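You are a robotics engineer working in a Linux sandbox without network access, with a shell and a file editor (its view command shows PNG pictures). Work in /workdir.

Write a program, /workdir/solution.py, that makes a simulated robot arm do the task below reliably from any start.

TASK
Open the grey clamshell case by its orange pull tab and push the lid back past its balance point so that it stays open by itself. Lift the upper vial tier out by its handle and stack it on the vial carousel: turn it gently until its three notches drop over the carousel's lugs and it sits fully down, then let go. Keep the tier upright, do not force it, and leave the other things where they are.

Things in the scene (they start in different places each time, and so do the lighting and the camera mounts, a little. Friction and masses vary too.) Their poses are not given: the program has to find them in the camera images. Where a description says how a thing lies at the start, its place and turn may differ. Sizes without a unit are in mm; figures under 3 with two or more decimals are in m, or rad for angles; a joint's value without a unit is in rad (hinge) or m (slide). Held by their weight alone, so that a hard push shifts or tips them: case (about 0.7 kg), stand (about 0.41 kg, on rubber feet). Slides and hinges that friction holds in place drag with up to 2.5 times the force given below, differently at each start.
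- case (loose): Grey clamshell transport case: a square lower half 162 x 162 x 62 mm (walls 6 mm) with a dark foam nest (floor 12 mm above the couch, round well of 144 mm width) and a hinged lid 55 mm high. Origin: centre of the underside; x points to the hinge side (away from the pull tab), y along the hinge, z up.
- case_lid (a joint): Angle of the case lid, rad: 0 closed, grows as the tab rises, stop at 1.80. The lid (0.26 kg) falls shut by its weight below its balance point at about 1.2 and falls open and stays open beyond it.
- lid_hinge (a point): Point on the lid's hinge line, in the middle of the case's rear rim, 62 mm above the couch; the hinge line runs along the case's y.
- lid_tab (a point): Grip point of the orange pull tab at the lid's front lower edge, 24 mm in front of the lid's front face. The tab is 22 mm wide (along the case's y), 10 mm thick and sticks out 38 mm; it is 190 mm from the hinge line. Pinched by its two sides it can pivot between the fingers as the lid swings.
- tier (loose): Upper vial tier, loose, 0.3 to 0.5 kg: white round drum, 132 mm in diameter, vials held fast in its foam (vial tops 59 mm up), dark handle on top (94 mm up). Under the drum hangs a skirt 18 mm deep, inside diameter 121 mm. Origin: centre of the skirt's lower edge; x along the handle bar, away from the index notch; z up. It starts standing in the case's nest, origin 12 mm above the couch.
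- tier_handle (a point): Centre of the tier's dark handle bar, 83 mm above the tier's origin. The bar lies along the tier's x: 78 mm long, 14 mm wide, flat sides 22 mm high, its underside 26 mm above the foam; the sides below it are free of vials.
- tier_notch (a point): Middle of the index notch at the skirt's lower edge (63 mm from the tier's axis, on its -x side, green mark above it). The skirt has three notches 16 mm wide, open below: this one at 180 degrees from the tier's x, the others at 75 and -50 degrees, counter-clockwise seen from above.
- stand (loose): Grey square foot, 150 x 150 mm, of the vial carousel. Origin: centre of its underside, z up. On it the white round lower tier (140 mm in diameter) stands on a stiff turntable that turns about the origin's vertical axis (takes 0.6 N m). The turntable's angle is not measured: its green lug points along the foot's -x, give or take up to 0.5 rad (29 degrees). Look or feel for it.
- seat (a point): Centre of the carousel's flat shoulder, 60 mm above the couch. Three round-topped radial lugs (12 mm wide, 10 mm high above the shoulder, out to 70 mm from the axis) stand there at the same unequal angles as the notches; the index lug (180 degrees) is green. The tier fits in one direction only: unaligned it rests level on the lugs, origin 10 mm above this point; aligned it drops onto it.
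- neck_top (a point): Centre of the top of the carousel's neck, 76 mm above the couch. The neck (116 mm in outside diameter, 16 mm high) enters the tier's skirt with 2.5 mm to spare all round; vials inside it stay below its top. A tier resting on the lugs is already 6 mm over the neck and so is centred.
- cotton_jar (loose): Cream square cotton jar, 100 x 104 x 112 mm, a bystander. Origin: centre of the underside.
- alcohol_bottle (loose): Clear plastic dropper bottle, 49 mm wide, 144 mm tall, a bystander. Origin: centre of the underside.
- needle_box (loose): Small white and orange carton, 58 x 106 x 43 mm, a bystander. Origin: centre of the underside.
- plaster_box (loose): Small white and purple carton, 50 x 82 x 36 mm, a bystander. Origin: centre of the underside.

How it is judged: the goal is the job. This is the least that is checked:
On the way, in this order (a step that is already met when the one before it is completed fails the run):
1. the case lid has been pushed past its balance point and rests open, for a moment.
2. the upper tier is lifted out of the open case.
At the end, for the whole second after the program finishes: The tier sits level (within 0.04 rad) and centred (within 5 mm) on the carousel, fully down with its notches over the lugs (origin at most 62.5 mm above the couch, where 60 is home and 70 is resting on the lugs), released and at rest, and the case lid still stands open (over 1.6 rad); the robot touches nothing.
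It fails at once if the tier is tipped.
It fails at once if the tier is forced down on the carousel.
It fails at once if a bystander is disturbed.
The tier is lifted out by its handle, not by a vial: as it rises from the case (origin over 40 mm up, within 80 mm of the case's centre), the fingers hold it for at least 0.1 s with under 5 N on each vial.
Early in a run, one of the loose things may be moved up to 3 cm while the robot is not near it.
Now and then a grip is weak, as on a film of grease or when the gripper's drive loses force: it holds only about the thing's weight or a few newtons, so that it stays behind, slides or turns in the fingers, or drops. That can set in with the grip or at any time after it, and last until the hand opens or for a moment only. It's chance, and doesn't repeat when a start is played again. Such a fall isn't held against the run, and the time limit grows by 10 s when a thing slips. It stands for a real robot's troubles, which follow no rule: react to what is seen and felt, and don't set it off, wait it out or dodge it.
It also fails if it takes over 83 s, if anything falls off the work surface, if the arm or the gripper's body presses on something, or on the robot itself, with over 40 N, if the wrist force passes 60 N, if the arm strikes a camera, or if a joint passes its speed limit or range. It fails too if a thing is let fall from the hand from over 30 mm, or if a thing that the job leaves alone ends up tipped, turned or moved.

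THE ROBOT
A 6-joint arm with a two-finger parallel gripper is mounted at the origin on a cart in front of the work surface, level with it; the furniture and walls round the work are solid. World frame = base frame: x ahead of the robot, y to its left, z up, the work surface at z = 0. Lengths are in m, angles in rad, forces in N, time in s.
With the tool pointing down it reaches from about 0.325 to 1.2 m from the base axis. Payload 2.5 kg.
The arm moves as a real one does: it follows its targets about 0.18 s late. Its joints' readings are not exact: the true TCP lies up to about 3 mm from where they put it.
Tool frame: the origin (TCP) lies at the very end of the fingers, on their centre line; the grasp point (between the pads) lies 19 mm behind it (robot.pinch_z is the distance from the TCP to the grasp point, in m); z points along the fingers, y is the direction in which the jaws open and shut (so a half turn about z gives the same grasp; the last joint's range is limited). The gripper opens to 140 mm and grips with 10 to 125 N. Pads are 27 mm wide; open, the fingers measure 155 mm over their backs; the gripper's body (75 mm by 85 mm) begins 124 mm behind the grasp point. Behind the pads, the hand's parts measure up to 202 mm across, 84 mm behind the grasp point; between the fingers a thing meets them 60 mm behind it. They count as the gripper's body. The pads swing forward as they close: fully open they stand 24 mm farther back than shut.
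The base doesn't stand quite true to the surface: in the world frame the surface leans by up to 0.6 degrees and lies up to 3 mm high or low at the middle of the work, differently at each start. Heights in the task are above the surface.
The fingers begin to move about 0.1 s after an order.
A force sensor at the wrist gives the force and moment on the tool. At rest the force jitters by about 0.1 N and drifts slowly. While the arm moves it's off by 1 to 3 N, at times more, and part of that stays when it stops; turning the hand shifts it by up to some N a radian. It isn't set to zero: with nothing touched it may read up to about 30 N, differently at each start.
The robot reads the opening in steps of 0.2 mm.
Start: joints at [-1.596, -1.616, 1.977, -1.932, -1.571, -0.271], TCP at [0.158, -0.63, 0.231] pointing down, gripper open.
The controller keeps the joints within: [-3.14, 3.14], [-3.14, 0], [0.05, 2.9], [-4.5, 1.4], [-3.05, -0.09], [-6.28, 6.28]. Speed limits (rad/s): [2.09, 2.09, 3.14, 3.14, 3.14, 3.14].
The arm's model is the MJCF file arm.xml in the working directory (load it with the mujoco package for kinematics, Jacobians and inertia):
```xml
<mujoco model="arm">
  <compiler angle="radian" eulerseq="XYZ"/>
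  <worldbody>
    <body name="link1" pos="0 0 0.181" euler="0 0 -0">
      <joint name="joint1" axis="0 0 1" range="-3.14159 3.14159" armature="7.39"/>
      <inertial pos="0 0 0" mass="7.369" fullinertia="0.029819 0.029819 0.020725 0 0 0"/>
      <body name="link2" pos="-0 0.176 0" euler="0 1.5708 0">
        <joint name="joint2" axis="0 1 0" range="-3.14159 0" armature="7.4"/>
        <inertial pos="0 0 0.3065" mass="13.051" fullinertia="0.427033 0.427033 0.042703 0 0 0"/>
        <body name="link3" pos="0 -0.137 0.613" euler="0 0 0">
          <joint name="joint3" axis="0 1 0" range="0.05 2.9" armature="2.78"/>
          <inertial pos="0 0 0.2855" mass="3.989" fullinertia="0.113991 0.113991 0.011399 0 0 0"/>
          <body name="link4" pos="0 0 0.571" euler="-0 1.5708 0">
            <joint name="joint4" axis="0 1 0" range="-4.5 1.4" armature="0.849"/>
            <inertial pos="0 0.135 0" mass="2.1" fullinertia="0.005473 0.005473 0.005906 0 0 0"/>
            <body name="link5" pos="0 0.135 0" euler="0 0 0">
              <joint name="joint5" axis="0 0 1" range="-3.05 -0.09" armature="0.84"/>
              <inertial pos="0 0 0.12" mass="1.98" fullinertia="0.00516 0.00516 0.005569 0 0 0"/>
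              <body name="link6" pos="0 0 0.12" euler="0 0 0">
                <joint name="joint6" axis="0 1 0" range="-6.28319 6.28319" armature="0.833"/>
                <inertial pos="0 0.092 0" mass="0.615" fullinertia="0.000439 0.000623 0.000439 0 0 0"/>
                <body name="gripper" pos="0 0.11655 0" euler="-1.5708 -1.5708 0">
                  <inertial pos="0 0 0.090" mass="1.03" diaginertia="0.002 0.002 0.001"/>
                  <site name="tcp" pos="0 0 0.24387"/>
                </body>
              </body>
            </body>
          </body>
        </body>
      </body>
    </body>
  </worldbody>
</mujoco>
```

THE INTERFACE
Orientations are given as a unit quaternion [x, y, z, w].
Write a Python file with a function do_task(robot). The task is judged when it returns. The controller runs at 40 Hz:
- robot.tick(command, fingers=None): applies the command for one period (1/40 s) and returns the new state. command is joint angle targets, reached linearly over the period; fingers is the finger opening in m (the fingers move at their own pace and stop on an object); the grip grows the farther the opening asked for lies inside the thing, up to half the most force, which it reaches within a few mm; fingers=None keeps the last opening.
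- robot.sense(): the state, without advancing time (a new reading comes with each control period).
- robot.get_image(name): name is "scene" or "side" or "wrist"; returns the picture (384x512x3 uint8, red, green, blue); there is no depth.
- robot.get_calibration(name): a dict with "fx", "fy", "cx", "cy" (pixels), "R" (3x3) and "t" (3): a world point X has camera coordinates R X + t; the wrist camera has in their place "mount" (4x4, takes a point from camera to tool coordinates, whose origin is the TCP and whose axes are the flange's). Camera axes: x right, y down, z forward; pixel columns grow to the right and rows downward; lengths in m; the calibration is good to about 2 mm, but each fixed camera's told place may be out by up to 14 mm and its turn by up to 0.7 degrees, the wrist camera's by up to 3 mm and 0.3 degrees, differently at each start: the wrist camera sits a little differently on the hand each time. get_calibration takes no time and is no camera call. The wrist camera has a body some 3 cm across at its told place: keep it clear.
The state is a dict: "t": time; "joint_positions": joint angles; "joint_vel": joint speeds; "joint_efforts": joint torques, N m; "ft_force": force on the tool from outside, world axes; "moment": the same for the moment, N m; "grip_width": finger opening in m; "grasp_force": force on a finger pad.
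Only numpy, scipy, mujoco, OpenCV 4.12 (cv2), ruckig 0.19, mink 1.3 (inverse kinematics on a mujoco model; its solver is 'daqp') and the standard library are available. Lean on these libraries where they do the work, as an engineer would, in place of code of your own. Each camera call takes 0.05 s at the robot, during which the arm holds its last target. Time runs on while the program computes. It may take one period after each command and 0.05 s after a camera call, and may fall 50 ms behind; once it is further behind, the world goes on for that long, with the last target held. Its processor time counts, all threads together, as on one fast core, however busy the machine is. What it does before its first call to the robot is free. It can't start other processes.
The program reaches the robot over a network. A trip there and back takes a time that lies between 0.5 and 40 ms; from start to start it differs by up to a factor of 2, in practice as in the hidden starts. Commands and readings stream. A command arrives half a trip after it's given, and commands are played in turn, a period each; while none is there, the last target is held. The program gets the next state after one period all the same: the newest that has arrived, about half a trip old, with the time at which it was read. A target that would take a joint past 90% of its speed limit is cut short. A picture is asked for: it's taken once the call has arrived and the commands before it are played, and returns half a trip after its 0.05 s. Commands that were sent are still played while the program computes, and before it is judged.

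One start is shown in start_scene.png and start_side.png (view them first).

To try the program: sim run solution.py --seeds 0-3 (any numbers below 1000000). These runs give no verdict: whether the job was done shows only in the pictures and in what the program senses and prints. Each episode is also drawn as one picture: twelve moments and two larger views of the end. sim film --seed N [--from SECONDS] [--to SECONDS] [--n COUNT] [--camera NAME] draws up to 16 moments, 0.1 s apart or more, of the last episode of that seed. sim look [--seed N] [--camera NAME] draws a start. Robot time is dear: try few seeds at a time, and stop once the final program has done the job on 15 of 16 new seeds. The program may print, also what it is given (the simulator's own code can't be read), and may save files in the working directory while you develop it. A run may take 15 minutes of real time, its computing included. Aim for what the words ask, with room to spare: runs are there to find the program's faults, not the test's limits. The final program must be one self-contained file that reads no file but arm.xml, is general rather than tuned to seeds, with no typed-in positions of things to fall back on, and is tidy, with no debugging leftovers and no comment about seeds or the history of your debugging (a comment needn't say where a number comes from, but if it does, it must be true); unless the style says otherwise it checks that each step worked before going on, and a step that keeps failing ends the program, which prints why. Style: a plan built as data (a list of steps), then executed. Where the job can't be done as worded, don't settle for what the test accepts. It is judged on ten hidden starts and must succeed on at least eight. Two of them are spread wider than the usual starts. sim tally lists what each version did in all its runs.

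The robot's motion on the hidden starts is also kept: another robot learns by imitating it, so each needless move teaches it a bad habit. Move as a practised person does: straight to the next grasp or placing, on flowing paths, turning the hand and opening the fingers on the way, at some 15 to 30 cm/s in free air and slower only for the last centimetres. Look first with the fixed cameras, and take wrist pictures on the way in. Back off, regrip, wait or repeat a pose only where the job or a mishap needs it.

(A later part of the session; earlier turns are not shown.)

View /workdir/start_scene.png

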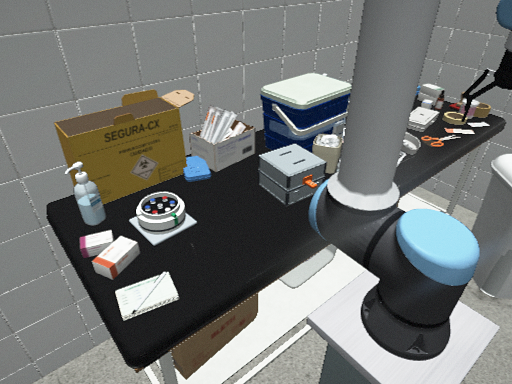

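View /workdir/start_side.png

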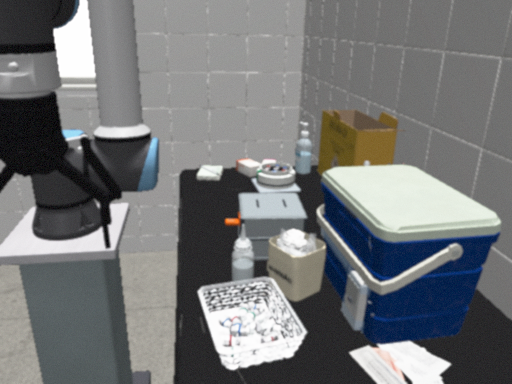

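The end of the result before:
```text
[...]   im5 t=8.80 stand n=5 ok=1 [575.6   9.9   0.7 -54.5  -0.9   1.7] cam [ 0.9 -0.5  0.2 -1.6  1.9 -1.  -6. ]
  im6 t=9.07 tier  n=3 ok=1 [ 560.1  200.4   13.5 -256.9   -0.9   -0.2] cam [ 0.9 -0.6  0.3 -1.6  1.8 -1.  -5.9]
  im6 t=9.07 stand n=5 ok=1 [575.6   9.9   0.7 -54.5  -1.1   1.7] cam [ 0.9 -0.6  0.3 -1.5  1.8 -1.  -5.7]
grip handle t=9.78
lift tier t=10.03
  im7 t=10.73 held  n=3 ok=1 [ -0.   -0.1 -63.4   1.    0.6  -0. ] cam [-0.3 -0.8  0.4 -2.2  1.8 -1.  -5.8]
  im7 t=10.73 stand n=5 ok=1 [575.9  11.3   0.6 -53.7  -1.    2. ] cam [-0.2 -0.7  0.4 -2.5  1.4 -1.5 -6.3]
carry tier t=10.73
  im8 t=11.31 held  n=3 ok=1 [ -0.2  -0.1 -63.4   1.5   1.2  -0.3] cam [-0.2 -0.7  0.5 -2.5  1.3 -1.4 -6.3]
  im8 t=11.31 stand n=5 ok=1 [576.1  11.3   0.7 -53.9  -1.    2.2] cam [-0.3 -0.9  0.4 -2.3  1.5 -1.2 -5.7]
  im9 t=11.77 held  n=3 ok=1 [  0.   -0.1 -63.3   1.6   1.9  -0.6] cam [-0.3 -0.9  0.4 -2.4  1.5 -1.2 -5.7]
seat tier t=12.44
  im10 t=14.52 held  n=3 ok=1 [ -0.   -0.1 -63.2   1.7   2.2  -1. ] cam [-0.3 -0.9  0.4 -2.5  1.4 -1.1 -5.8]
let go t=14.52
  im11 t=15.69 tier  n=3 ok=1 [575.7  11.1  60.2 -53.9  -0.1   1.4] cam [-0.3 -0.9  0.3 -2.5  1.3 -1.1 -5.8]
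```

View /workdir/pics/film_21_2.png

```bash
cd /workdir; python dev/sheet.py data/r2.pkl m0.png; cat > dev/tr.py <<'E'
from c import *
import sys
log,ims=pickle.load(open(f'data/r{sys.argv[1]}.pkl','rb'));a,b,st=float(sys.argv[2]),float(sys.argv[3]),int(sys.argv[4])
L=[l for l in log if a<=l[2]['t']<=b];F0=L[0][2]['ft_force'];M0=L[0][2]['moment'];pp=None
for q,f,s in L[::st]:
    T=fk(s['joint_positions']);p=T[:3,3];v=np.linalg.norm(fk(s['joint_positions']+.001*s['joint_vel'])[:3,3]-p)*1000
    print('%.3f'%s['t'],(p*1000).round(1),'yaw %.3f v %.3f cz %.1f'%(np.arctan2(T[1,0],T[0,0]),v,fk(q)[2,3]*1000),(s['ft_force']-F0).round(1),(s['moment']-M0).round(2),'%.4f %.1f'%(s['grip_width'],s['grasp_force']))
E
python dev/tr.py 2 0 14 4;python dev/tr.py 2 14 15 1
```

View /workdir/m0.png

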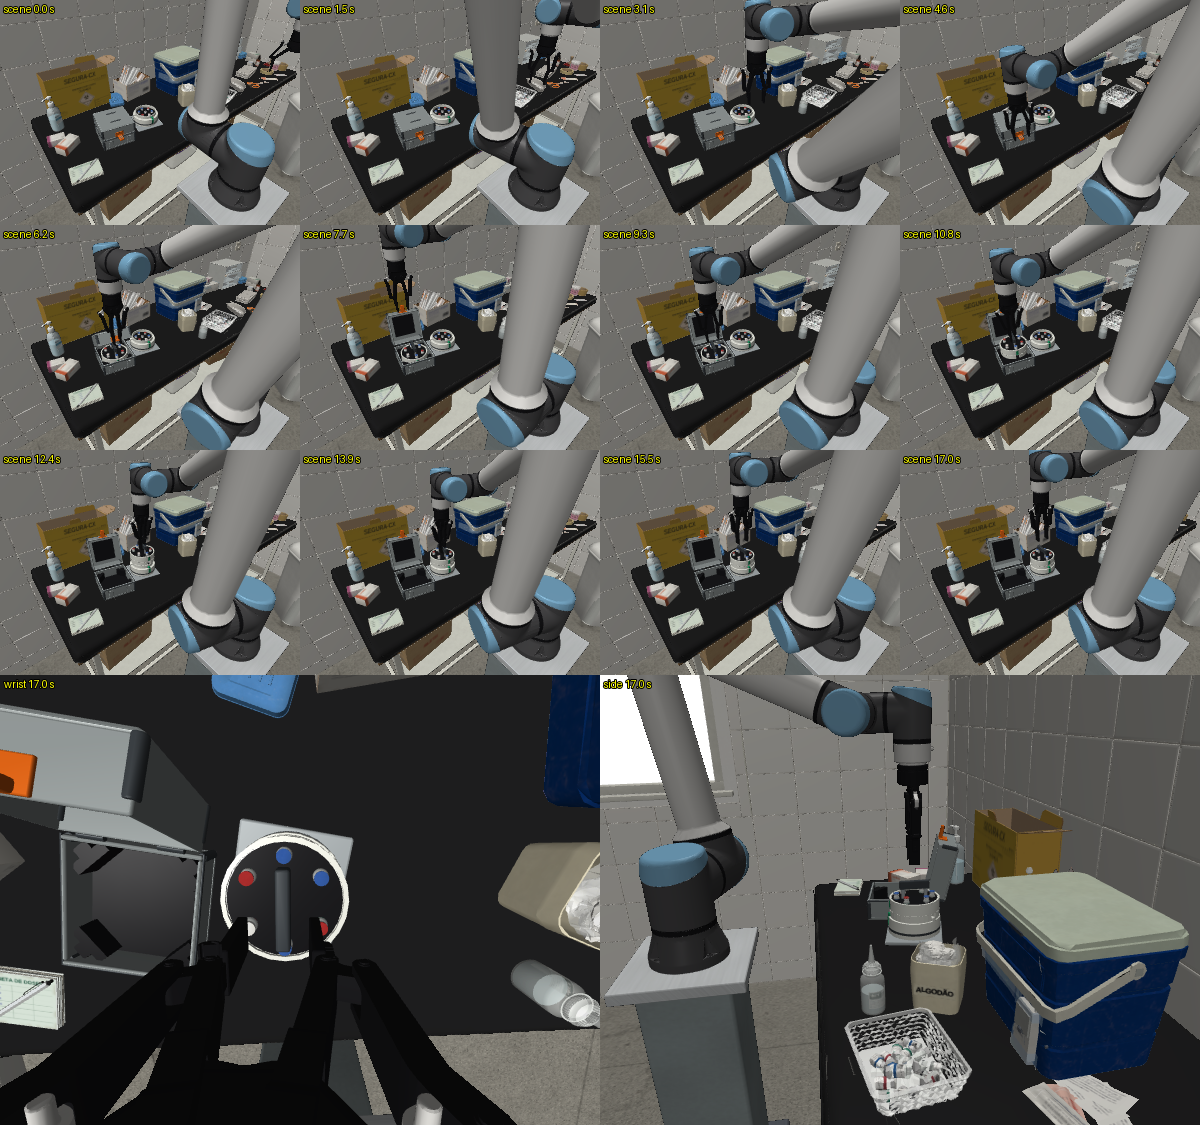

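```text
0.075 [ 158.2 -630.5  231.2] yaw -1.325 v 0.001 cz 231.2 [0. 0. 0.] [0. 0. 0.] 0.1401 0.0
0.175 [ 158.2 -630.4  231.2] yaw -1.325 v 0.001 cz 231.2 [-0.  -0.1 -0.2] [-0.03  0.01  0.  ] 0.1360 0.0
0.275 [ 158.6 -629.8  231.2] yaw -1.324 v 0.017 cz 231.0 [-0.2 -0.7 -0.3] [-0.05  0.03  0.  ] 0.1114 0.0
0.375 [ 160.5 -627.   231.1] yaw -1.320 v 0.053 cz 230.7 [-0.4 -0.7 -0.8] [-0.1   0.06  0.  ] 0.0863 0.0
0.475 [ 164.9 -620.3  230.8] yaw -1.309 v 0.107 cz 230.2 [-0.1 -0.5 -0.4] [-0.13  0.08 -0.  ] 0.0620 0.0
0.575 [ 172.5 -608.8  230.5] yaw -1.292 v 0.167 cz 229.5 [-0.4 -0.5  0.4] [-0.13  0.08  0.  ] 0.0599 0.0
0.675 [ 183.1 -592.4  230. ] yaw -1.267 v 0.220 cz 228.7 [-0.2 -0.3 -0.6] [-0.08  0.04 -0.  ] 0.0599 0.0
0.775 [ 195.7 -572.2  229.5] yaw -1.237 v 0.253 cz 227.9 [-0.  -1.1  0.4] [-0.03  0.02  0.  ] 0.0599 0.0
0.875 [ 209.1 -549.8  228.8] yaw -1.204 v 0.267 cz 227.1 [ 1.1 -0.7  0.4] [-0.01  0.01  0.  ] 0.0599 0.0
0.975 [ 222.6 -526.4  228.1] yaw -1.170 v 0.274 cz 226.3 [0.1 0.1 1.5] [ 0.    0.   -0.01] 0.0599 0.0
1.075 [ 235.9 -502.3  227.3] yaw -1.135 v 0.277 cz 225.5 [-0.1 -0.7  0.4] [ 0.02  0.   -0.  ] 0.0599 0.0
1.175 [ 248.9 -477.8  226.5] yaw -1.100 v 0.277 cz 224.7 [-0.5 -0.5 -0.1] [ 0.02 -0.    0.  ] 0.0599 0.0
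1.275 [ 261.5 -453.   225.8] yaw -1.065 v 0.279 cz 223.9 [-0.3 -1.   0.4] [ 0.04 -0.   -0.  ] 0.0599 0.0
1.375 [ 273.7 -427.9  224.9] yaw -1.030 v 0.280 cz 223.1 [ 0.3 -0.8 -0.9] [ 0.04  0.   -0.  ] 0.0599 0.0
1.475 [ 285.4 -402.5  224.1] yaw -0.995 v 0.280 cz 222.4 [ 0.6  0.  -1.4] [ 0.05 -0.   -0.01] 0.0599 0.0
1.575 [ 296.8 -376.9  223.3] yaw -0.960 v 0.279 cz 221.6 [-0.1  0.6  0.3] [ 0.06  0.01 -0.01] 0.0599 0.0
1.675 [ 307.7 -351.   222.5] yaw -0.925 v 0.282 cz 220.8 [ 0.3  0.2 -0.3] [ 0.05  0.01 -0.  ] 0.0599 0.0
1.775 [ 318.3 -324.8  221.7] yaw -0.890 v 0.284 cz 220.0 [ 0.2 -0.1 -0.3] [ 0.06  0.01 -0.01] 0.0599 0.0
1.875 [ 328.4 -298.3  220.9] yaw -0.854 v 0.283 cz 219.2 [ 0.2 -0.5  0.7] [ 0.07  0.02 -0.  ] 0.0599 0.0
1.975 [ 338.1 -271.6  220.1] yaw -0.819 v 0.286 cz 218.4 [-0.4  0.6 -0.9] [ 0.08  0.02 -0.01] 0.0599 0.0
2.075 [ 347.4 -244.6  219.2] yaw -0.784 v 0.286 cz 217.6 [ 0.7  0.  -0.8] [ 0.08  0.02 -0.01] 0.0599 0.0
2.175 [ 356.3 -217.4  218.4] yaw -0.749 v 0.288 cz 216.8 [ 0.4  0.8 -0.1] [ 0.09  0.03 -0.01] 0.0599 0.0
2.275 [ 364.8 -189.9  217.6] yaw -0.714 v 0.288 cz 216.0 [ 0.9  0.  -0.1] [ 0.09  0.03 -0.02] 0.0599 0.0
2.375 [ 372.8 -162.1  216.7] yaw -0.679 v 0.289 cz 215.2 [-0.5  0.3  0. ] [ 0.09  0.04 -0.02] 0.0599 0.0
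2.475 [ 380.5 -134.1  215.9] yaw -0.644 v 0.291 cz 214.4 [-0.4 -0.1 -0.5] [ 0.11  0.04 -0.02] 0.0599 0.0
2.575 [ 387.7 -105.8  215.1] yaw -0.609 v 0.292 cz 213.6 [0.1 0.4 1. ] [ 0.1   0.05 -0.02] 0.0599 0.0
2.675 [394.5 -77.2 214.3] yaw -0.574 v 0.294 cz 212.9 [-0.5  0.5 -0.5] [ 0.1   0.05 -0.02] 0.0599 0.0
2.775 [400.9 -48.4 213.5] yaw -0.539 v 0.297 cz 212.1 [ 0.3  1.3 -0.9] [ 0.11  0.05 -0.02] 0.0599 0.0
2.875 [406.8 -19.3 212.7] yaw -0.503 v 0.298 cz 211.3 [-0.3  0.7 -0.4] [ 0.12  0.05 -0.02] 0.0599 0.0
3.033 [415.3  27.  211.5] yaw -0.448 v 0.277 cz 210.1 [ 0.4 -0.4  0.4] [ 0.06  0.08 -0.02] 0.0599 0.0
3.133 [420.   55.4 210.8] yaw -0.415 v 0.296 cz 209.3 [0.4 0.2 0.5] [ 0.11  0.08 -0.03] 0.0599 0.0
3.233 [424.5  84.9 210.1] yaw -0.380 v 0.304 cz 208.3 [ 0.3 -1.8 -0.3] [ 0.04  0.1  -0.03] 0.0599 0.0
3.383 [430.4 130.  209. ] yaw -0.328 v 0.300 cz 207.2 [-0.1  0.3  0.3] [ 0.14  0.09 -0.03] 0.0599 0.0
3.483 [434.2 159.2 208.2] yaw -0.294 v 0.283 cz 205.0 [-0.4  1.1  0.2] [ 0.24  0.11 -0.04] 0.0599 0.0
3.583 [438.2 184.8 206.5] yaw -0.263 v 0.233 cz 199.5 [0.4 1.4 1. ] [ 0.29  0.12 -0.03] 0.0599 0.0
3.683 [442.9 204.3 202.6] yaw -0.237 v 0.176 cz 190.3 [-0.2  0.6  1. ] [ 0.32  0.11 -0.04] 0.0599 0.0
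3.783 [447.5 216.9 195.8] yaw -0.219 v 0.134 cz 177.3 [-0.4  2.1  1. ] [ 0.3   0.09 -0.04] 0.0599 0.0
3.883 [451.3 223.4 185.4] yaw -0.207 v 0.131 cz 161.3 [0.1 1.5 0.9] [ 0.24  0.07 -0.04] 0.0599 0.0
3.983 [453.4 226.2 171.8] yaw -0.202 v 0.148 cz 144.4 [0.9 1.4 0.1] [ 0.19  0.08 -0.03] 0.0599 0.0
4.142 [454.6 227.6 147.3] yaw -0.199 v 0.153 cz 118.9 [-0.4  0.5  0.4] [ 0.16  0.09 -0.03] 0.0599 0.0
4.242 [454.9 227.6 131.4] yaw -0.199 v 0.165 cz 102.2 [0.2 0.6 0.2] [ 0.17  0.1  -0.04] 0.0599 0.0
4.342 [454.8 226.7 114.9] yaw -0.200 v 0.165 cz 86.2 [0.5 0.8 0.1] [ 0.17  0.11 -0.04] 0.0599 0.0
4.442 [454.5 225.   98.7] yaw -0.203 v 0.159 cz 72.5 [ 0.1  0.7 -0.1] [ 0.13  0.11 -0.04] 0.0599 0.0
4.542 [454.2 223.7  84. ] yaw -0.205 v 0.135 cz 62.5 [-0.5  0.4  0. ] [ 0.13  0.11 -0.04] 0.0599 0.0
4.642 [453.9 222.9  71.9] yaw -0.206 v 0.104 cz 56.5 [ 0.3  0.2 -0.2] [ 0.15  0.12 -0.04] 0.0599 0.0
4.742 [453.7 222.6  63.2] yaw -0.206 v 0.070 cz 54.2 [ 0.5  0.5 -0.4] [ 0.15  0.12 -0.04] 0.0599 0.0
4.842 [453.6 222.5  58.1] yaw -0.206 v 0.036 cz 53.9 [ 0.3  1.  -0.4] [ 0.16  0.11 -0.04] 0.0599 0.0
4.942 [453.6 222.4  55.6] yaw -0.206 v 0.016 cz 53.9 [ 0.2  0.4 -0.2] [ 0.16  0.11 -0.04] 0.0599 0.0
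5.042 [453.6 222.4  54.5] yaw -0.206 v 0.007 cz 53.9 [-0.   0.6 -0.3] [ 0.15  0.12 -0.04] 0.0377 0.0
5.142 [453.7 222.5  54.3] yaw -0.206 v 0.003 cz 53.9 [-2.9  1.   7.7] [0.4  1.11 0.09] 0.0212 15.2
5.242 [453.8 222.5  54.2] yaw -0.206 v 0.001 cz 54.3 [-3.7  1.   8.6] [0.34 1.42 0.08] 0.0212 15.7
5.342 [453.8 222.5  54.4] yaw -0.206 v 0.006 cz 57.2 [ 1.9  1.7 -1.7] [ 0.59 -0.57  0.08] 0.0212 15.2
5.442 [453.7 222.5  56.1] yaw -0.206 v 0.031 cz 64.7 [ 1.7  1.6 -2.2] [ 0.43 -0.45  0.09] 0.0212 15.2
5.542 [453.9 222.4  61. ] yaw -0.206 v 0.068 cz 77.1 [ 0.8  1.4 -2.8] [ 0.43 -0.2   0.11] 0.0212 15.2
5.642 [454.7 222.1  69.9] yaw -0.206 v 0.110 cz 93.9 [-0.6  1.6 -3.1] [0.36 0.46 0.13] 0.0212 15.2
5.742 [457.  221.7  83. ] yaw -0.206 v 0.153 cz 112.7 [-1.2  1.1 -2.4] [0.54 0.82 0.1 ] 0.0212 15.2
5.842 [461.2 220.9  99.2] yaw -0.206 v 0.180 cz 131.2 [-2.2  1.3 -1.7] [0.5  0.89 0.07] 0.0212 15.1
5.942 [467.3 219.7 116.8] yaw -0.206 v 0.190 cz 148.8 [-2.   0.5 -2. ] [0.37 0.86 0.06] 0.0212 15.1
6.042 [475.3 218.1 134.5] yaw -0.206 v 0.196 cz 165.4 [-1.9  1.3 -1.6] [0.25 0.69 0.05] 0.0212 15.1
6.142 [484.9 216.  151.6] yaw -0.206 v 0.197 cz 180.7 [-1.   0.2 -2.2] [0.17 0.52 0.05] 0.0212 15.1
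6.242 [496.2 213.7 167.7] yaw -0.206 v 0.199 cz 194.6 [-0.7 -0.3 -2.5] [0.13 0.45 0.04] 0.0212 15.1
6.342 [509.  211.  182.6] yaw -0.206 v 0.199 cz 206.9 [-0.6  0.8 -2.8] [0.08 0.38 0.02] 0.0212 15.0
6.442 [523.3 208.  196.1] yaw -0.206 v 0.199 cz 217.5 [-0.6 -0.  -1.9] [-0.01  0.54  0.01] 0.0212 15.1
6.542 [538.8 204.7 208.1] yaw -0.206 v 0.201 cz 226.4 [-0.3 -0.8 -1.4] [-0.13  0.7   0.  ] 0.0212 15.1
6.642 [555.4 201.2 218.3] yaw -0.206 v 0.199 cz 233.3 [-2.3 -1.1 -1.4] [-0.22  0.82  0.  ] 0.0212 15.2
6.742 [573.1 197.5 226.8] yaw -0.206 v 0.200 cz 238.3 [-0.8 -1.  -0.2] [-0.27  0.92  0.02] 0.0212 15.3
6.842 [591.5 193.7 233.4] yaw -0.206 v 0.201 cz 241.3 [-1.3 -1.1  1.5] [-0.26  0.98  0.01] 0.0212 15.5
6.942 [610.5 189.7 238.1] yaw -0.206 v 0.200 cz 242.2 [-1.6 -0.9  3.2] [-0.25  0.96  0.  ] 0.0212 15.7
7.042 [629.5 185.7 240.8] yaw -0.206 v 0.192 cz 241.4 [-1.5 -0.5  3.7] [-0.25  0.83 -0.  ] 0.0212 15.9
7.142 [647.1 182.  241.5] yaw -0.206 v 0.167 cz 239.9 [ 0.6 -1.   4.7] [-0.24  0.61 -0.01] 0.0212 16.0
7.242 [661.6 179.  241. ] yaw -0.206 v 0.128 cz 238.6 [-0.  -1.3  4.2] [-0.12  0.41 -0.03] 0.0212 16.1
7.342 [671.9 176.8 239.9] yaw -0.206 v 0.082 cz 238.0 [-0.3 -0.3  3.2] [ 0.02  0.29 -0.04] 0.0212 16.1
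7.442 [678.1 175.5 239. ] yaw -0.206 v 0.045 cz 238.0 [ 0.5 -0.6  3.4] [ 0.09  0.24 -0.05] 0.0212 16.2
7.542 [681.  174.8 238.5] yaw -0.206 v 0.020 cz 238.0 [-0.  -0.4  2.8] [ 0.11  0.27 -0.06] 0.0212 16.1
7.642 [682.1 174.6 238.1] yaw -0.206 v 0.008 cz 238.0 [-0.   0.4 -0. ] [ 0.15  0.1  -0.05] 0.0431 0.0
7.742 [682.5 174.5 238. ] yaw -0.206 v 0.001 cz 238.0 [ 0.   0.4 -0.2] [ 0.15  0.08 -0.04] 0.0449 0.0
7.842 [681.4 174.8 238. ] yaw -0.206 v 0.024 cz 238.0 [ 0.1 -0.1 -0.4] [ 0.13  0.03 -0.04] 0.0449 0.0
7.942 [677.  175.7 237.9] yaw -0.206 v 0.068 cz 238.0 [0.6 0.1 0. ] [ 0.12 -0.02 -0.04] 0.0449 0.0
8.042 [667.4 177.7 237.9] yaw -0.206 v 0.125 cz 238.0 [0.9 1.  0.1] [ 0.12 -0.03 -0.04] 0.0449 0.0
8.142 [652.4 180.9 238.1] yaw -0.206 v 0.178 cz 238.0 [0.6 0.3 0.4] [ 0.13  0.01 -0.04] 0.0449 0.0
8.242 [633.3 185.  238.2] yaw -0.206 v 0.209 cz 238.0 [ 0.5  0.8 -0.2] [ 0.15  0.03 -0.04] 0.0449 0.0
8.392 [602.7 191.4 238.4] yaw -0.206 v 0.197 cz 237.1 [ 0.3  0.6 -0.4] [ 0.16  0.17 -0.04] 0.0449 0.0
8.492 [585.5 195.1 237.8] yaw -0.206 v 0.156 cz 233.2 [-0.2 -0.2 -0.1] [ 0.19  0.24 -0.04] 0.0449 0.0
8.592 [573.1 197.6 235.2] yaw -0.206 v 0.105 cz 224.5 [-0.4  0.5 -0.3] [ 0.18  0.25 -0.03] 0.0449 0.0
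8.692 [566.2 199.1 229.1] yaw -0.206 v 0.095 cz 210.8 [-0.3  0.4  0.4] [ 0.17  0.2  -0.04] 0.0449 0.0
8.850 [562.  199.9 211.1] yaw -0.206 v 0.127 cz 184.9 [-0.6  0.6  1.1] [ 0.15  0.16 -0.04] 0.0449 0.0
8.950 [561.3 200.  196.6] yaw -0.207 v 0.157 cz 167.4 [-0.6  0.6 -0.2] [ 0.16  0.13 -0.04] 0.0449 0.0
9.100 [560.8 200.2 171.4] yaw -0.217 v 0.163 cz 141.9 [-0.2  0.3 -0.7] [ 0.14  0.13 -0.04] 0.0449 0.0
9.200 [560.7 200.3 155. ] yaw -0.230 v 0.168 cz 125.1 [ 0.5  0.9 -1. ] [ 0.15  0.1  -0.04] 0.0449 0.0
9.300 [560.7 200.4 138.1] yaw -0.243 v 0.172 cz 108.0 [0.3 0.3 0.1] [ 0.15  0.11 -0.04] 0.0449 0.0
9.400 [560.6 200.4 121.2] yaw -0.251 v 0.165 cz 93.5 [0.1 0.8 0.2] [ 0.15  0.1  -0.04] 0.0449 0.0
9.500 [560.4 200.4 105.7] yaw -0.254 v 0.141 cz 83.7 [-0.  -0.1 -0.9] [ 0.15  0.11 -0.04] 0.0449 0.0
9.600 [560.3 200.4  93.4] yaw -0.256 v 0.103 cz 78.8 [ 0.4 -0.  -0.9] [ 0.15  0.09 -0.04] 0.0449 0.0
9.700 [560.1 200.4  85.1] yaw -0.257 v 0.064 cz 77.6 [ 0.4  0.2 -0.5] [ 0.15  0.1  -0.03] 0.0449 0.0
9.800 [560.  200.4  80.7] yaw -0.257 v 0.029 cz 77.5 [-0.   0.4 -0.5] [ 0.15  0.1  -0.04] 0.0449 0.0
9.900 [560.  200.4  78.8] yaw -0.257 v 0.012 cz 77.5 [-0.   0.4 -0.6] [ 0.15  0.1  -0.04] 0.0410 0.0
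10.000 [560.1 200.4  78. ] yaw -0.257 v 0.022 cz 77.5 [0.6 9.3 8.1] [ 3.67 -0.46 -0.08] 0.0165 5.2
10.100 [560.6 200.4  78.3] yaw -0.257 v 0.002 cz 77.7 [-3.7 -0.5 11.5] [ 0.    1.36 -0.05] 0.0117 62.8
10.200 [560.6 200.4  78.3] yaw -0.257 v 0.003 cz 79.7 [1.3 0.  2.6] [ 0.18 -0.33 -0.04] 0.0117 61.8
10.300 [559.9 200.4  79. ] yaw -0.257 v 0.018 cz 86.0 [ 0.   0.5 -5. ] [ 0.2   0.14 -0.04] 0.0117 61.2
10.400 [559.6 200.4  82.7] yaw -0.257 v 0.059 cz 97.2 [-0.3  0.5 -4.9] [ 0.17  0.1  -0.03] 0.0117 61.2
10.500 [559.6 200.4  90.7] yaw -0.257 v 0.100 cz 112.3 [-0.3  0.5 -4.7] [ 0.16  0.1  -0.04] 0.0117 61.2
10.600 [559.7 200.4 102.5] yaw -0.257 v 0.135 cz 128.9 [ 0.   0.5 -4.6] [ 0.16  0.1  -0.04] 0.0117 61.2
10.758 [560.1 200.4 126. ] yaw -0.257 v 0.143 cz 151.0 [ 0.5  0.8 -3.1] [ 0.19  0.04 -0.03] 0.0117 61.2
10.858 [560.1 200.3 139.5] yaw -0.257 v 0.130 cz 160.6 [-0.2  0.5 -3.1] [ 0.18  0.08 -0.05] 0.0117 61.2
10.958 [559.5 199.2 151. ] yaw -0.255 v 0.101 cz 165.3 [ 0.7  0.8 -2.8] [ 0.27  0.04 -0.03] 0.0117 61.2
11.058 [557.3 195.4 158.9] yaw -0.251 v 0.089 cz 166.6 [ 0.4  1.5 -3. ] [ 0.35  0.02 -0.04] 0.0117 61.2
11.158 [553.2 187.1 163.3] yaw -0.241 v 0.123 cz 167.0 [ 0.5  2.1 -3.3] [ 0.39  0.06 -0.04] 0.0117 61.2
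11.258 [547.8 173.3 165.3] yaw -0.224 v 0.176 cz 167.4 [ 0.3  2.4 -4. ] [ 0.47  0.13 -0.04] 0.0117 61.2
11.408 [541.7 143.  166.8] yaw -0.190 v 0.231 cz 167.9 [-0.1  1.  -3. ] [ 0.33  0.23 -0.04] 0.0117 61.2
11.508 [541.3 118.5 167.2] yaw -0.164 v 0.258 cz 168.2 [-0.7  1.2 -4.1] [ 0.22  0.28 -0.04] 0.0117 61.2
11.608 [544.8  92.4 167.6] yaw -0.136 v 0.266 cz 168.6 [-0.9  0.7 -4.4] [ 0.12  0.26 -0.04] 0.0117 61.2
11.708 [551.6  67.4 168. ] yaw -0.110 v 0.250 cz 168.9 [-0.4  0.6 -3.6] [ 0.05  0.21 -0.04] 0.0117 61.2
11.867 [563.7  36.1 168.4] yaw -0.080 v 0.167 cz 168.3 [ 0.5 -1.  -3.6] [-0.06  0.09 -0.05] 0.0117 61.2
11.967 [569.5  23.6 168.1] yaw -0.068 v 0.106 cz 165.3 [ 0.6 -0.  -3. ] [-0.07  0.04 -0.04] 0.0117 61.2
12.067 [573.   16.6 166.3] yaw -0.061 v 0.061 cz 159.5 [ 0.8 -0.1 -3.6] [ 0.    0.06 -0.05] 0.0117 61.2
12.167 [574.6  13.3 162.3] yaw -0.058 v 0.053 cz 153.0 [ 0.4  0.7 -4.2] [ 0.08  0.11 -0.04] 0.0117 61.2
12.267 [575.2  12.  157. ] yaw -0.056 v 0.057 cz 147.7 [ 0.4  0.  -3.8] [ 0.13  0.13 -0.05] 0.0117 61.2
12.367 [575.4  11.5 151.7] yaw -0.056 v 0.049 cz 145.3 [ 0.   0.9 -4.1] [ 0.13  0.13 -0.05] 0.0117 61.2
12.467 [575.4  11.4 147.9] yaw -0.056 v 0.028 cz 145.0 [-0.1  0.2 -4.2] [ 0.14  0.15 -0.05] 0.0117 61.2
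12.567 [575.5  11.3 146. ] yaw -0.056 v 0.014 cz 144.6 [ 0.1  0.5 -4.3] [ 0.15  0.15 -0.05] 0.0117 61.2
12.667 [575.5  11.3 144.9] yaw -0.055 v 0.008 cz 143.6 [-0.1  0.3 -3.8] [ 0.15  0.15 -0.05] 0.0117 61.2
12.767 [575.6  11.2 144. ] yaw -0.055 v 0.010 cz 142.4 [-0.   0.5 -3.7] [ 0.14  0.15 -0.05] 0.0117 61.2
12.867 [575.6  11.2 142.9] yaw -0.055 v 0.011 cz 141.2 [-0.3  0.7 -3.5] [ 0.15  0.14 -0.05] 0.0117 61.2
12.967 [575.6  11.2 141.7] yaw -0.055 v 0.011 cz 140.0 [-0.1  0.4 -3.7] [ 0.15  0.15 -0.05] 0.0117 61.2
13.067 [575.6  11.2 140.6] yaw -0.055 v 0.012 cz 138.8 [ 0.1  0.6 -4. ] [ 0.15  0.15 -0.04] 0.0117 61.2
13.167 [575.6  11.2 139.4] yaw -0.055 v 0.012 cz 137.6 [-0.   0.4 -3.6] [ 0.15  0.14 -0.05] 0.0117 61.2
13.267 [575.6  11.2 138.2] yaw -0.055 v 0.014 cz 136.4 [-0.2  0.8 -3.8] [ 0.14  0.14 -0.05] 0.0117 61.2
13.367 [575.6  11.2 137. ] yaw -0.055 v 0.012 cz 135.2 [-0.1  0.6 -3.8] [ 0.15  0.15 -0.05] 0.0117 61.2
13.467 [575.6  11.2 135.8] yaw -0.055 v 0.012 cz 134.0 [-0.2  0.5 -3.7] [ 0.15  0.14 -0.05] 0.0117 61.2
13.567 [575.6  11.2 134.6] yaw -0.055 v 0.011 cz 132.8 [-0.4  0.7 -3.9] [ 0.14  0.14 -0.04] 0.0117 61.2
13.667 [575.6  11.2 133.4] yaw -0.055 v 0.012 cz 131.6 [ 0.2  0.6 -3.9] [ 0.14  0.14 -0.05] 0.0117 61.2
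13.767 [575.6  11.2 132.2] yaw -0.055 v 0.012 cz 130.4 [ 0.2  0.7 -4.2] [ 0.15  0.15 -0.04] 0.0117 61.2
13.867 [575.6  11.2 131. ] yaw -0.055 v 0.012 cz 129.2 [ 0.3  0.5 -4.2] [ 0.15  0.15 -0.04] 0.0117 61.2
13.967 [575.6  11.2 129.8] yaw -0.055 v 0.012 cz 128.0 [ 0.1  0.7 -4. ] [ 0.15  0.14 -0.04] 0.0117 61.2
14.017 [575.6  11.2 129.2] yaw -0.055 v 0.012 cz 127.4 [0. 0. 0.] [0. 0. 0.] 0.0117 61.2
14.042 [575.6  11.2 128.9] yaw -0.055 v 0.014 cz 127.1 [0.  0.3 0.1] [ 0. -0. -0.] 0.0117 61.2
14.067 [575.6  11.2 128.6] yaw -0.055 v 0.012 cz 126.8 [0.3 0.2 0.1] [-0.   -0.   -0.01] 0.0117 61.2
14.092 [575.6  11.2 128.3] yaw -0.055 v 0.010 cz 126.5 [0.4 0.2 0.2] [ 0.   -0.01 -0.01] 0.0117 61.2
14.117 [575.6  11.2 128. ] yaw -0.055 v 0.012 cz 126.2 [0.3 0.4 0.1] [-0.01  0.   -0.  ] 0.0117 61.2
14.142 [575.6  11.2 127.7] yaw -0.055 v 0.013 cz 125.9 [0.4 0.4 0.4] [-0.    0.01  0.  ] 0.0117 61.2
14.167 [575.6  11.2 127.4] yaw -0.055 v 0.011 cz 125.6 [0.6 0.2 0.4] [-0.  0. -0.] 0.0117 61.2
14.192 [575.6  11.2 127.1] yaw -0.055 v 0.012 cz 125.3 [0.2 0.3 0.5] [-0.  0.  0.] 0.0117 61.2
14.217 [575.6  11.2 126.8] yaw -0.055 v 0.013 cz 125.0 [0.2 0.4 0.1] [-0. -0.  0.] 0.0117 61.2
14.242 [575.6  11.2 126.5] yaw -0.055 v 0.011 cz 124.7 [0.2 0.3 0.1] [-0.   -0.01  0.  ] 0.0117 61.2
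14.267 [575.6  11.2 126.2] yaw -0.055 v 0.013 cz 124.4 [0.1 0.5 0.1] [ 0.   -0.01 -0.  ] 0.0117 61.2
14.292 [575.6  11.2 125.9] yaw -0.055 v 0.012 cz 124.1 [ 0.2  0.4 -0.1] [ 0.    0.   -0.01] 0.0117 61.2
14.317 [575.6  11.2 125.6] yaw -0.055 v 0.013 cz 123.8 [0.3 0.7 0.3] [-0.01  0.   -0.  ] 0.0117 61.2
14.342 [575.6  11.2 125.3] yaw -0.055 v 0.012 cz 123.5 [0.3 0.6 0. ] [-0. -0.  0.] 0.0117 61.2
14.367 [575.6  11.2 125. ] yaw -0.055 v 0.011 cz 123.2 [0.3 0.3 0.2] [-0.   -0.01 -0.  ] 0.0117 61.2
14.392 [575.6  11.2 124.7] yaw -0.055 v 0.013 cz 122.9 [0.2 0.2 0.3] [-0.01 -0.01 -0.01] 0.0117 61.2
14.417 [575.6  11.2 124.4] yaw -0.055 v 0.010 cz 122.6 [-0.6  1.8  3.6] [ 0.43  0.31 -0.  ] 0.0117 61.6
14.442 [575.7  11.3 124.2] yaw -0.055 v 0.007 cz 125.4 [-3.4  2.4 12.8] [ 0.67  1.3  -0.01] 0.0117 62.4
14.467 [575.8  11.2 124.2] yaw -0.055 v 0.001 cz 125.4 [-5.2  2.7 13.1] [ 0.8   1.91 -0.01] 0.0117 62.6
14.542 [575.7  11.3 124.4] yaw -0.055 v 0.003 cz 124.4 [-2.5  1.7  4.4] [ 0.44  0.88 -0.03] 0.0117 61.7
14.567 [575.6  11.3 124.4] yaw -0.055 v 0.002 cz 124.4 [-1.6  1.6  3.3] [ 0.35  0.6  -0.01] 0.0117 61.5
14.592 [575.6  11.3 124.4] yaw -0.055 v 0.003 cz 124.4 [-1.4  1.6  3.2] [ 0.33  0.53 -0.01] 0.0117 61.4
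14.617 [575.6  11.3 124.4] yaw -0.055 v 0.002 cz 124.4 [-1.5  1.7  3.8] [ 0.35  0.57 -0.01] 0.0117 61.5
14.642 [575.6  11.3 124.3] yaw -0.055 v 0.004 cz 124.4 [-0.1  0.3  3.7] [-0.06  0.04  0.  ] 0.0157 0.0
14.667 [575.7  11.2 124.4] yaw -0.055 v 0.004 cz 124.4 [0.4 0.6 4.5] [-0.   -0.01 -0.  ] 0.0216 0.0
14.692 [575.8  11.2 124.4] yaw -0.055 v 0.005 cz 124.4 [0.3 0.3 4.3] [-0.01 -0.01 -0.01] 0.0278 0.0
14.717 [575.9  11.2 124.5] yaw -0.055 v 0.002 cz 124.4 [0.3 0.3 4.1] [-0.01 -0.01 -0.  ] 0.0340 0.0
14.742 [575.9  11.2 124.5] yaw -0.055 v 0.001 cz 124.4 [0.2 0.4 4.2] [-0.01 -0.01 -0.  ] 0.0404 0.0
14.767 [575.9  11.1 124.4] yaw -0.055 v 0.000 cz 124.5 [0.2 0.3 4.1] [-0.01 -0.   -0.  ] 0.0441 0.0
14.792 [575.9  11.1 124.4] yaw -0.055 v 0.002 cz 124.6 [0.1 0.2 4.1] [-0.01 -0.01 -0.  ] 0.0449 0.0
14.817 [575.9  11.1 124.4] yaw -0.055 v 0.001 cz 125.0 [0.1 0.3 4. ] [-0.   -0.   -0.01] 0.0449 0.0
14.842 [575.9  11.1 124.5] yaw -0.055 v 0.003 cz 125.5 [0.2 0.3 3.9] [-0.   -0.01 -0.01] 0.0449 0.0
14.867 [575.9  11.1 124.5] yaw -0.055 v 0.004 cz 126.3 [0.2 0.3 3.9] [-0.01 -0.01 -0.01] 0.0449 0.0
14.892 [575.8  11.2 124.6] yaw -0.055 v 0.006 cz 127.5 [0.2 0.5 3.9] [-0.01  0.    0.  ] 0.0449 0.0
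14.917 [575.8  11.2 124.9] yaw -0.055 v 0.011 cz 129.0 [-0.1  0.4  3.7] [-0.01 -0.   -0.  ] 0.0449 0.0
14.942 [575.8  11.2 125.2] yaw -0.055 v 0.019 cz 131.0 [0.1 0.1 3.6] [-0.01 -0.01  0.  ] 0.0449 0.0
14.967 [575.8  11.2 125.7] yaw -0.055 v 0.024 cz 133.4 [-0.1  0.3  3.8] [-0.01 -0.01  0.  ] 0.0449 0.0
14.992 [575.8  11.2 126.5] yaw -0.055 v 0.035 cz 136.3 [-0.2  0.3  3.5] [-0.01 -0.01 -0.01] 0.0449 0.0
```

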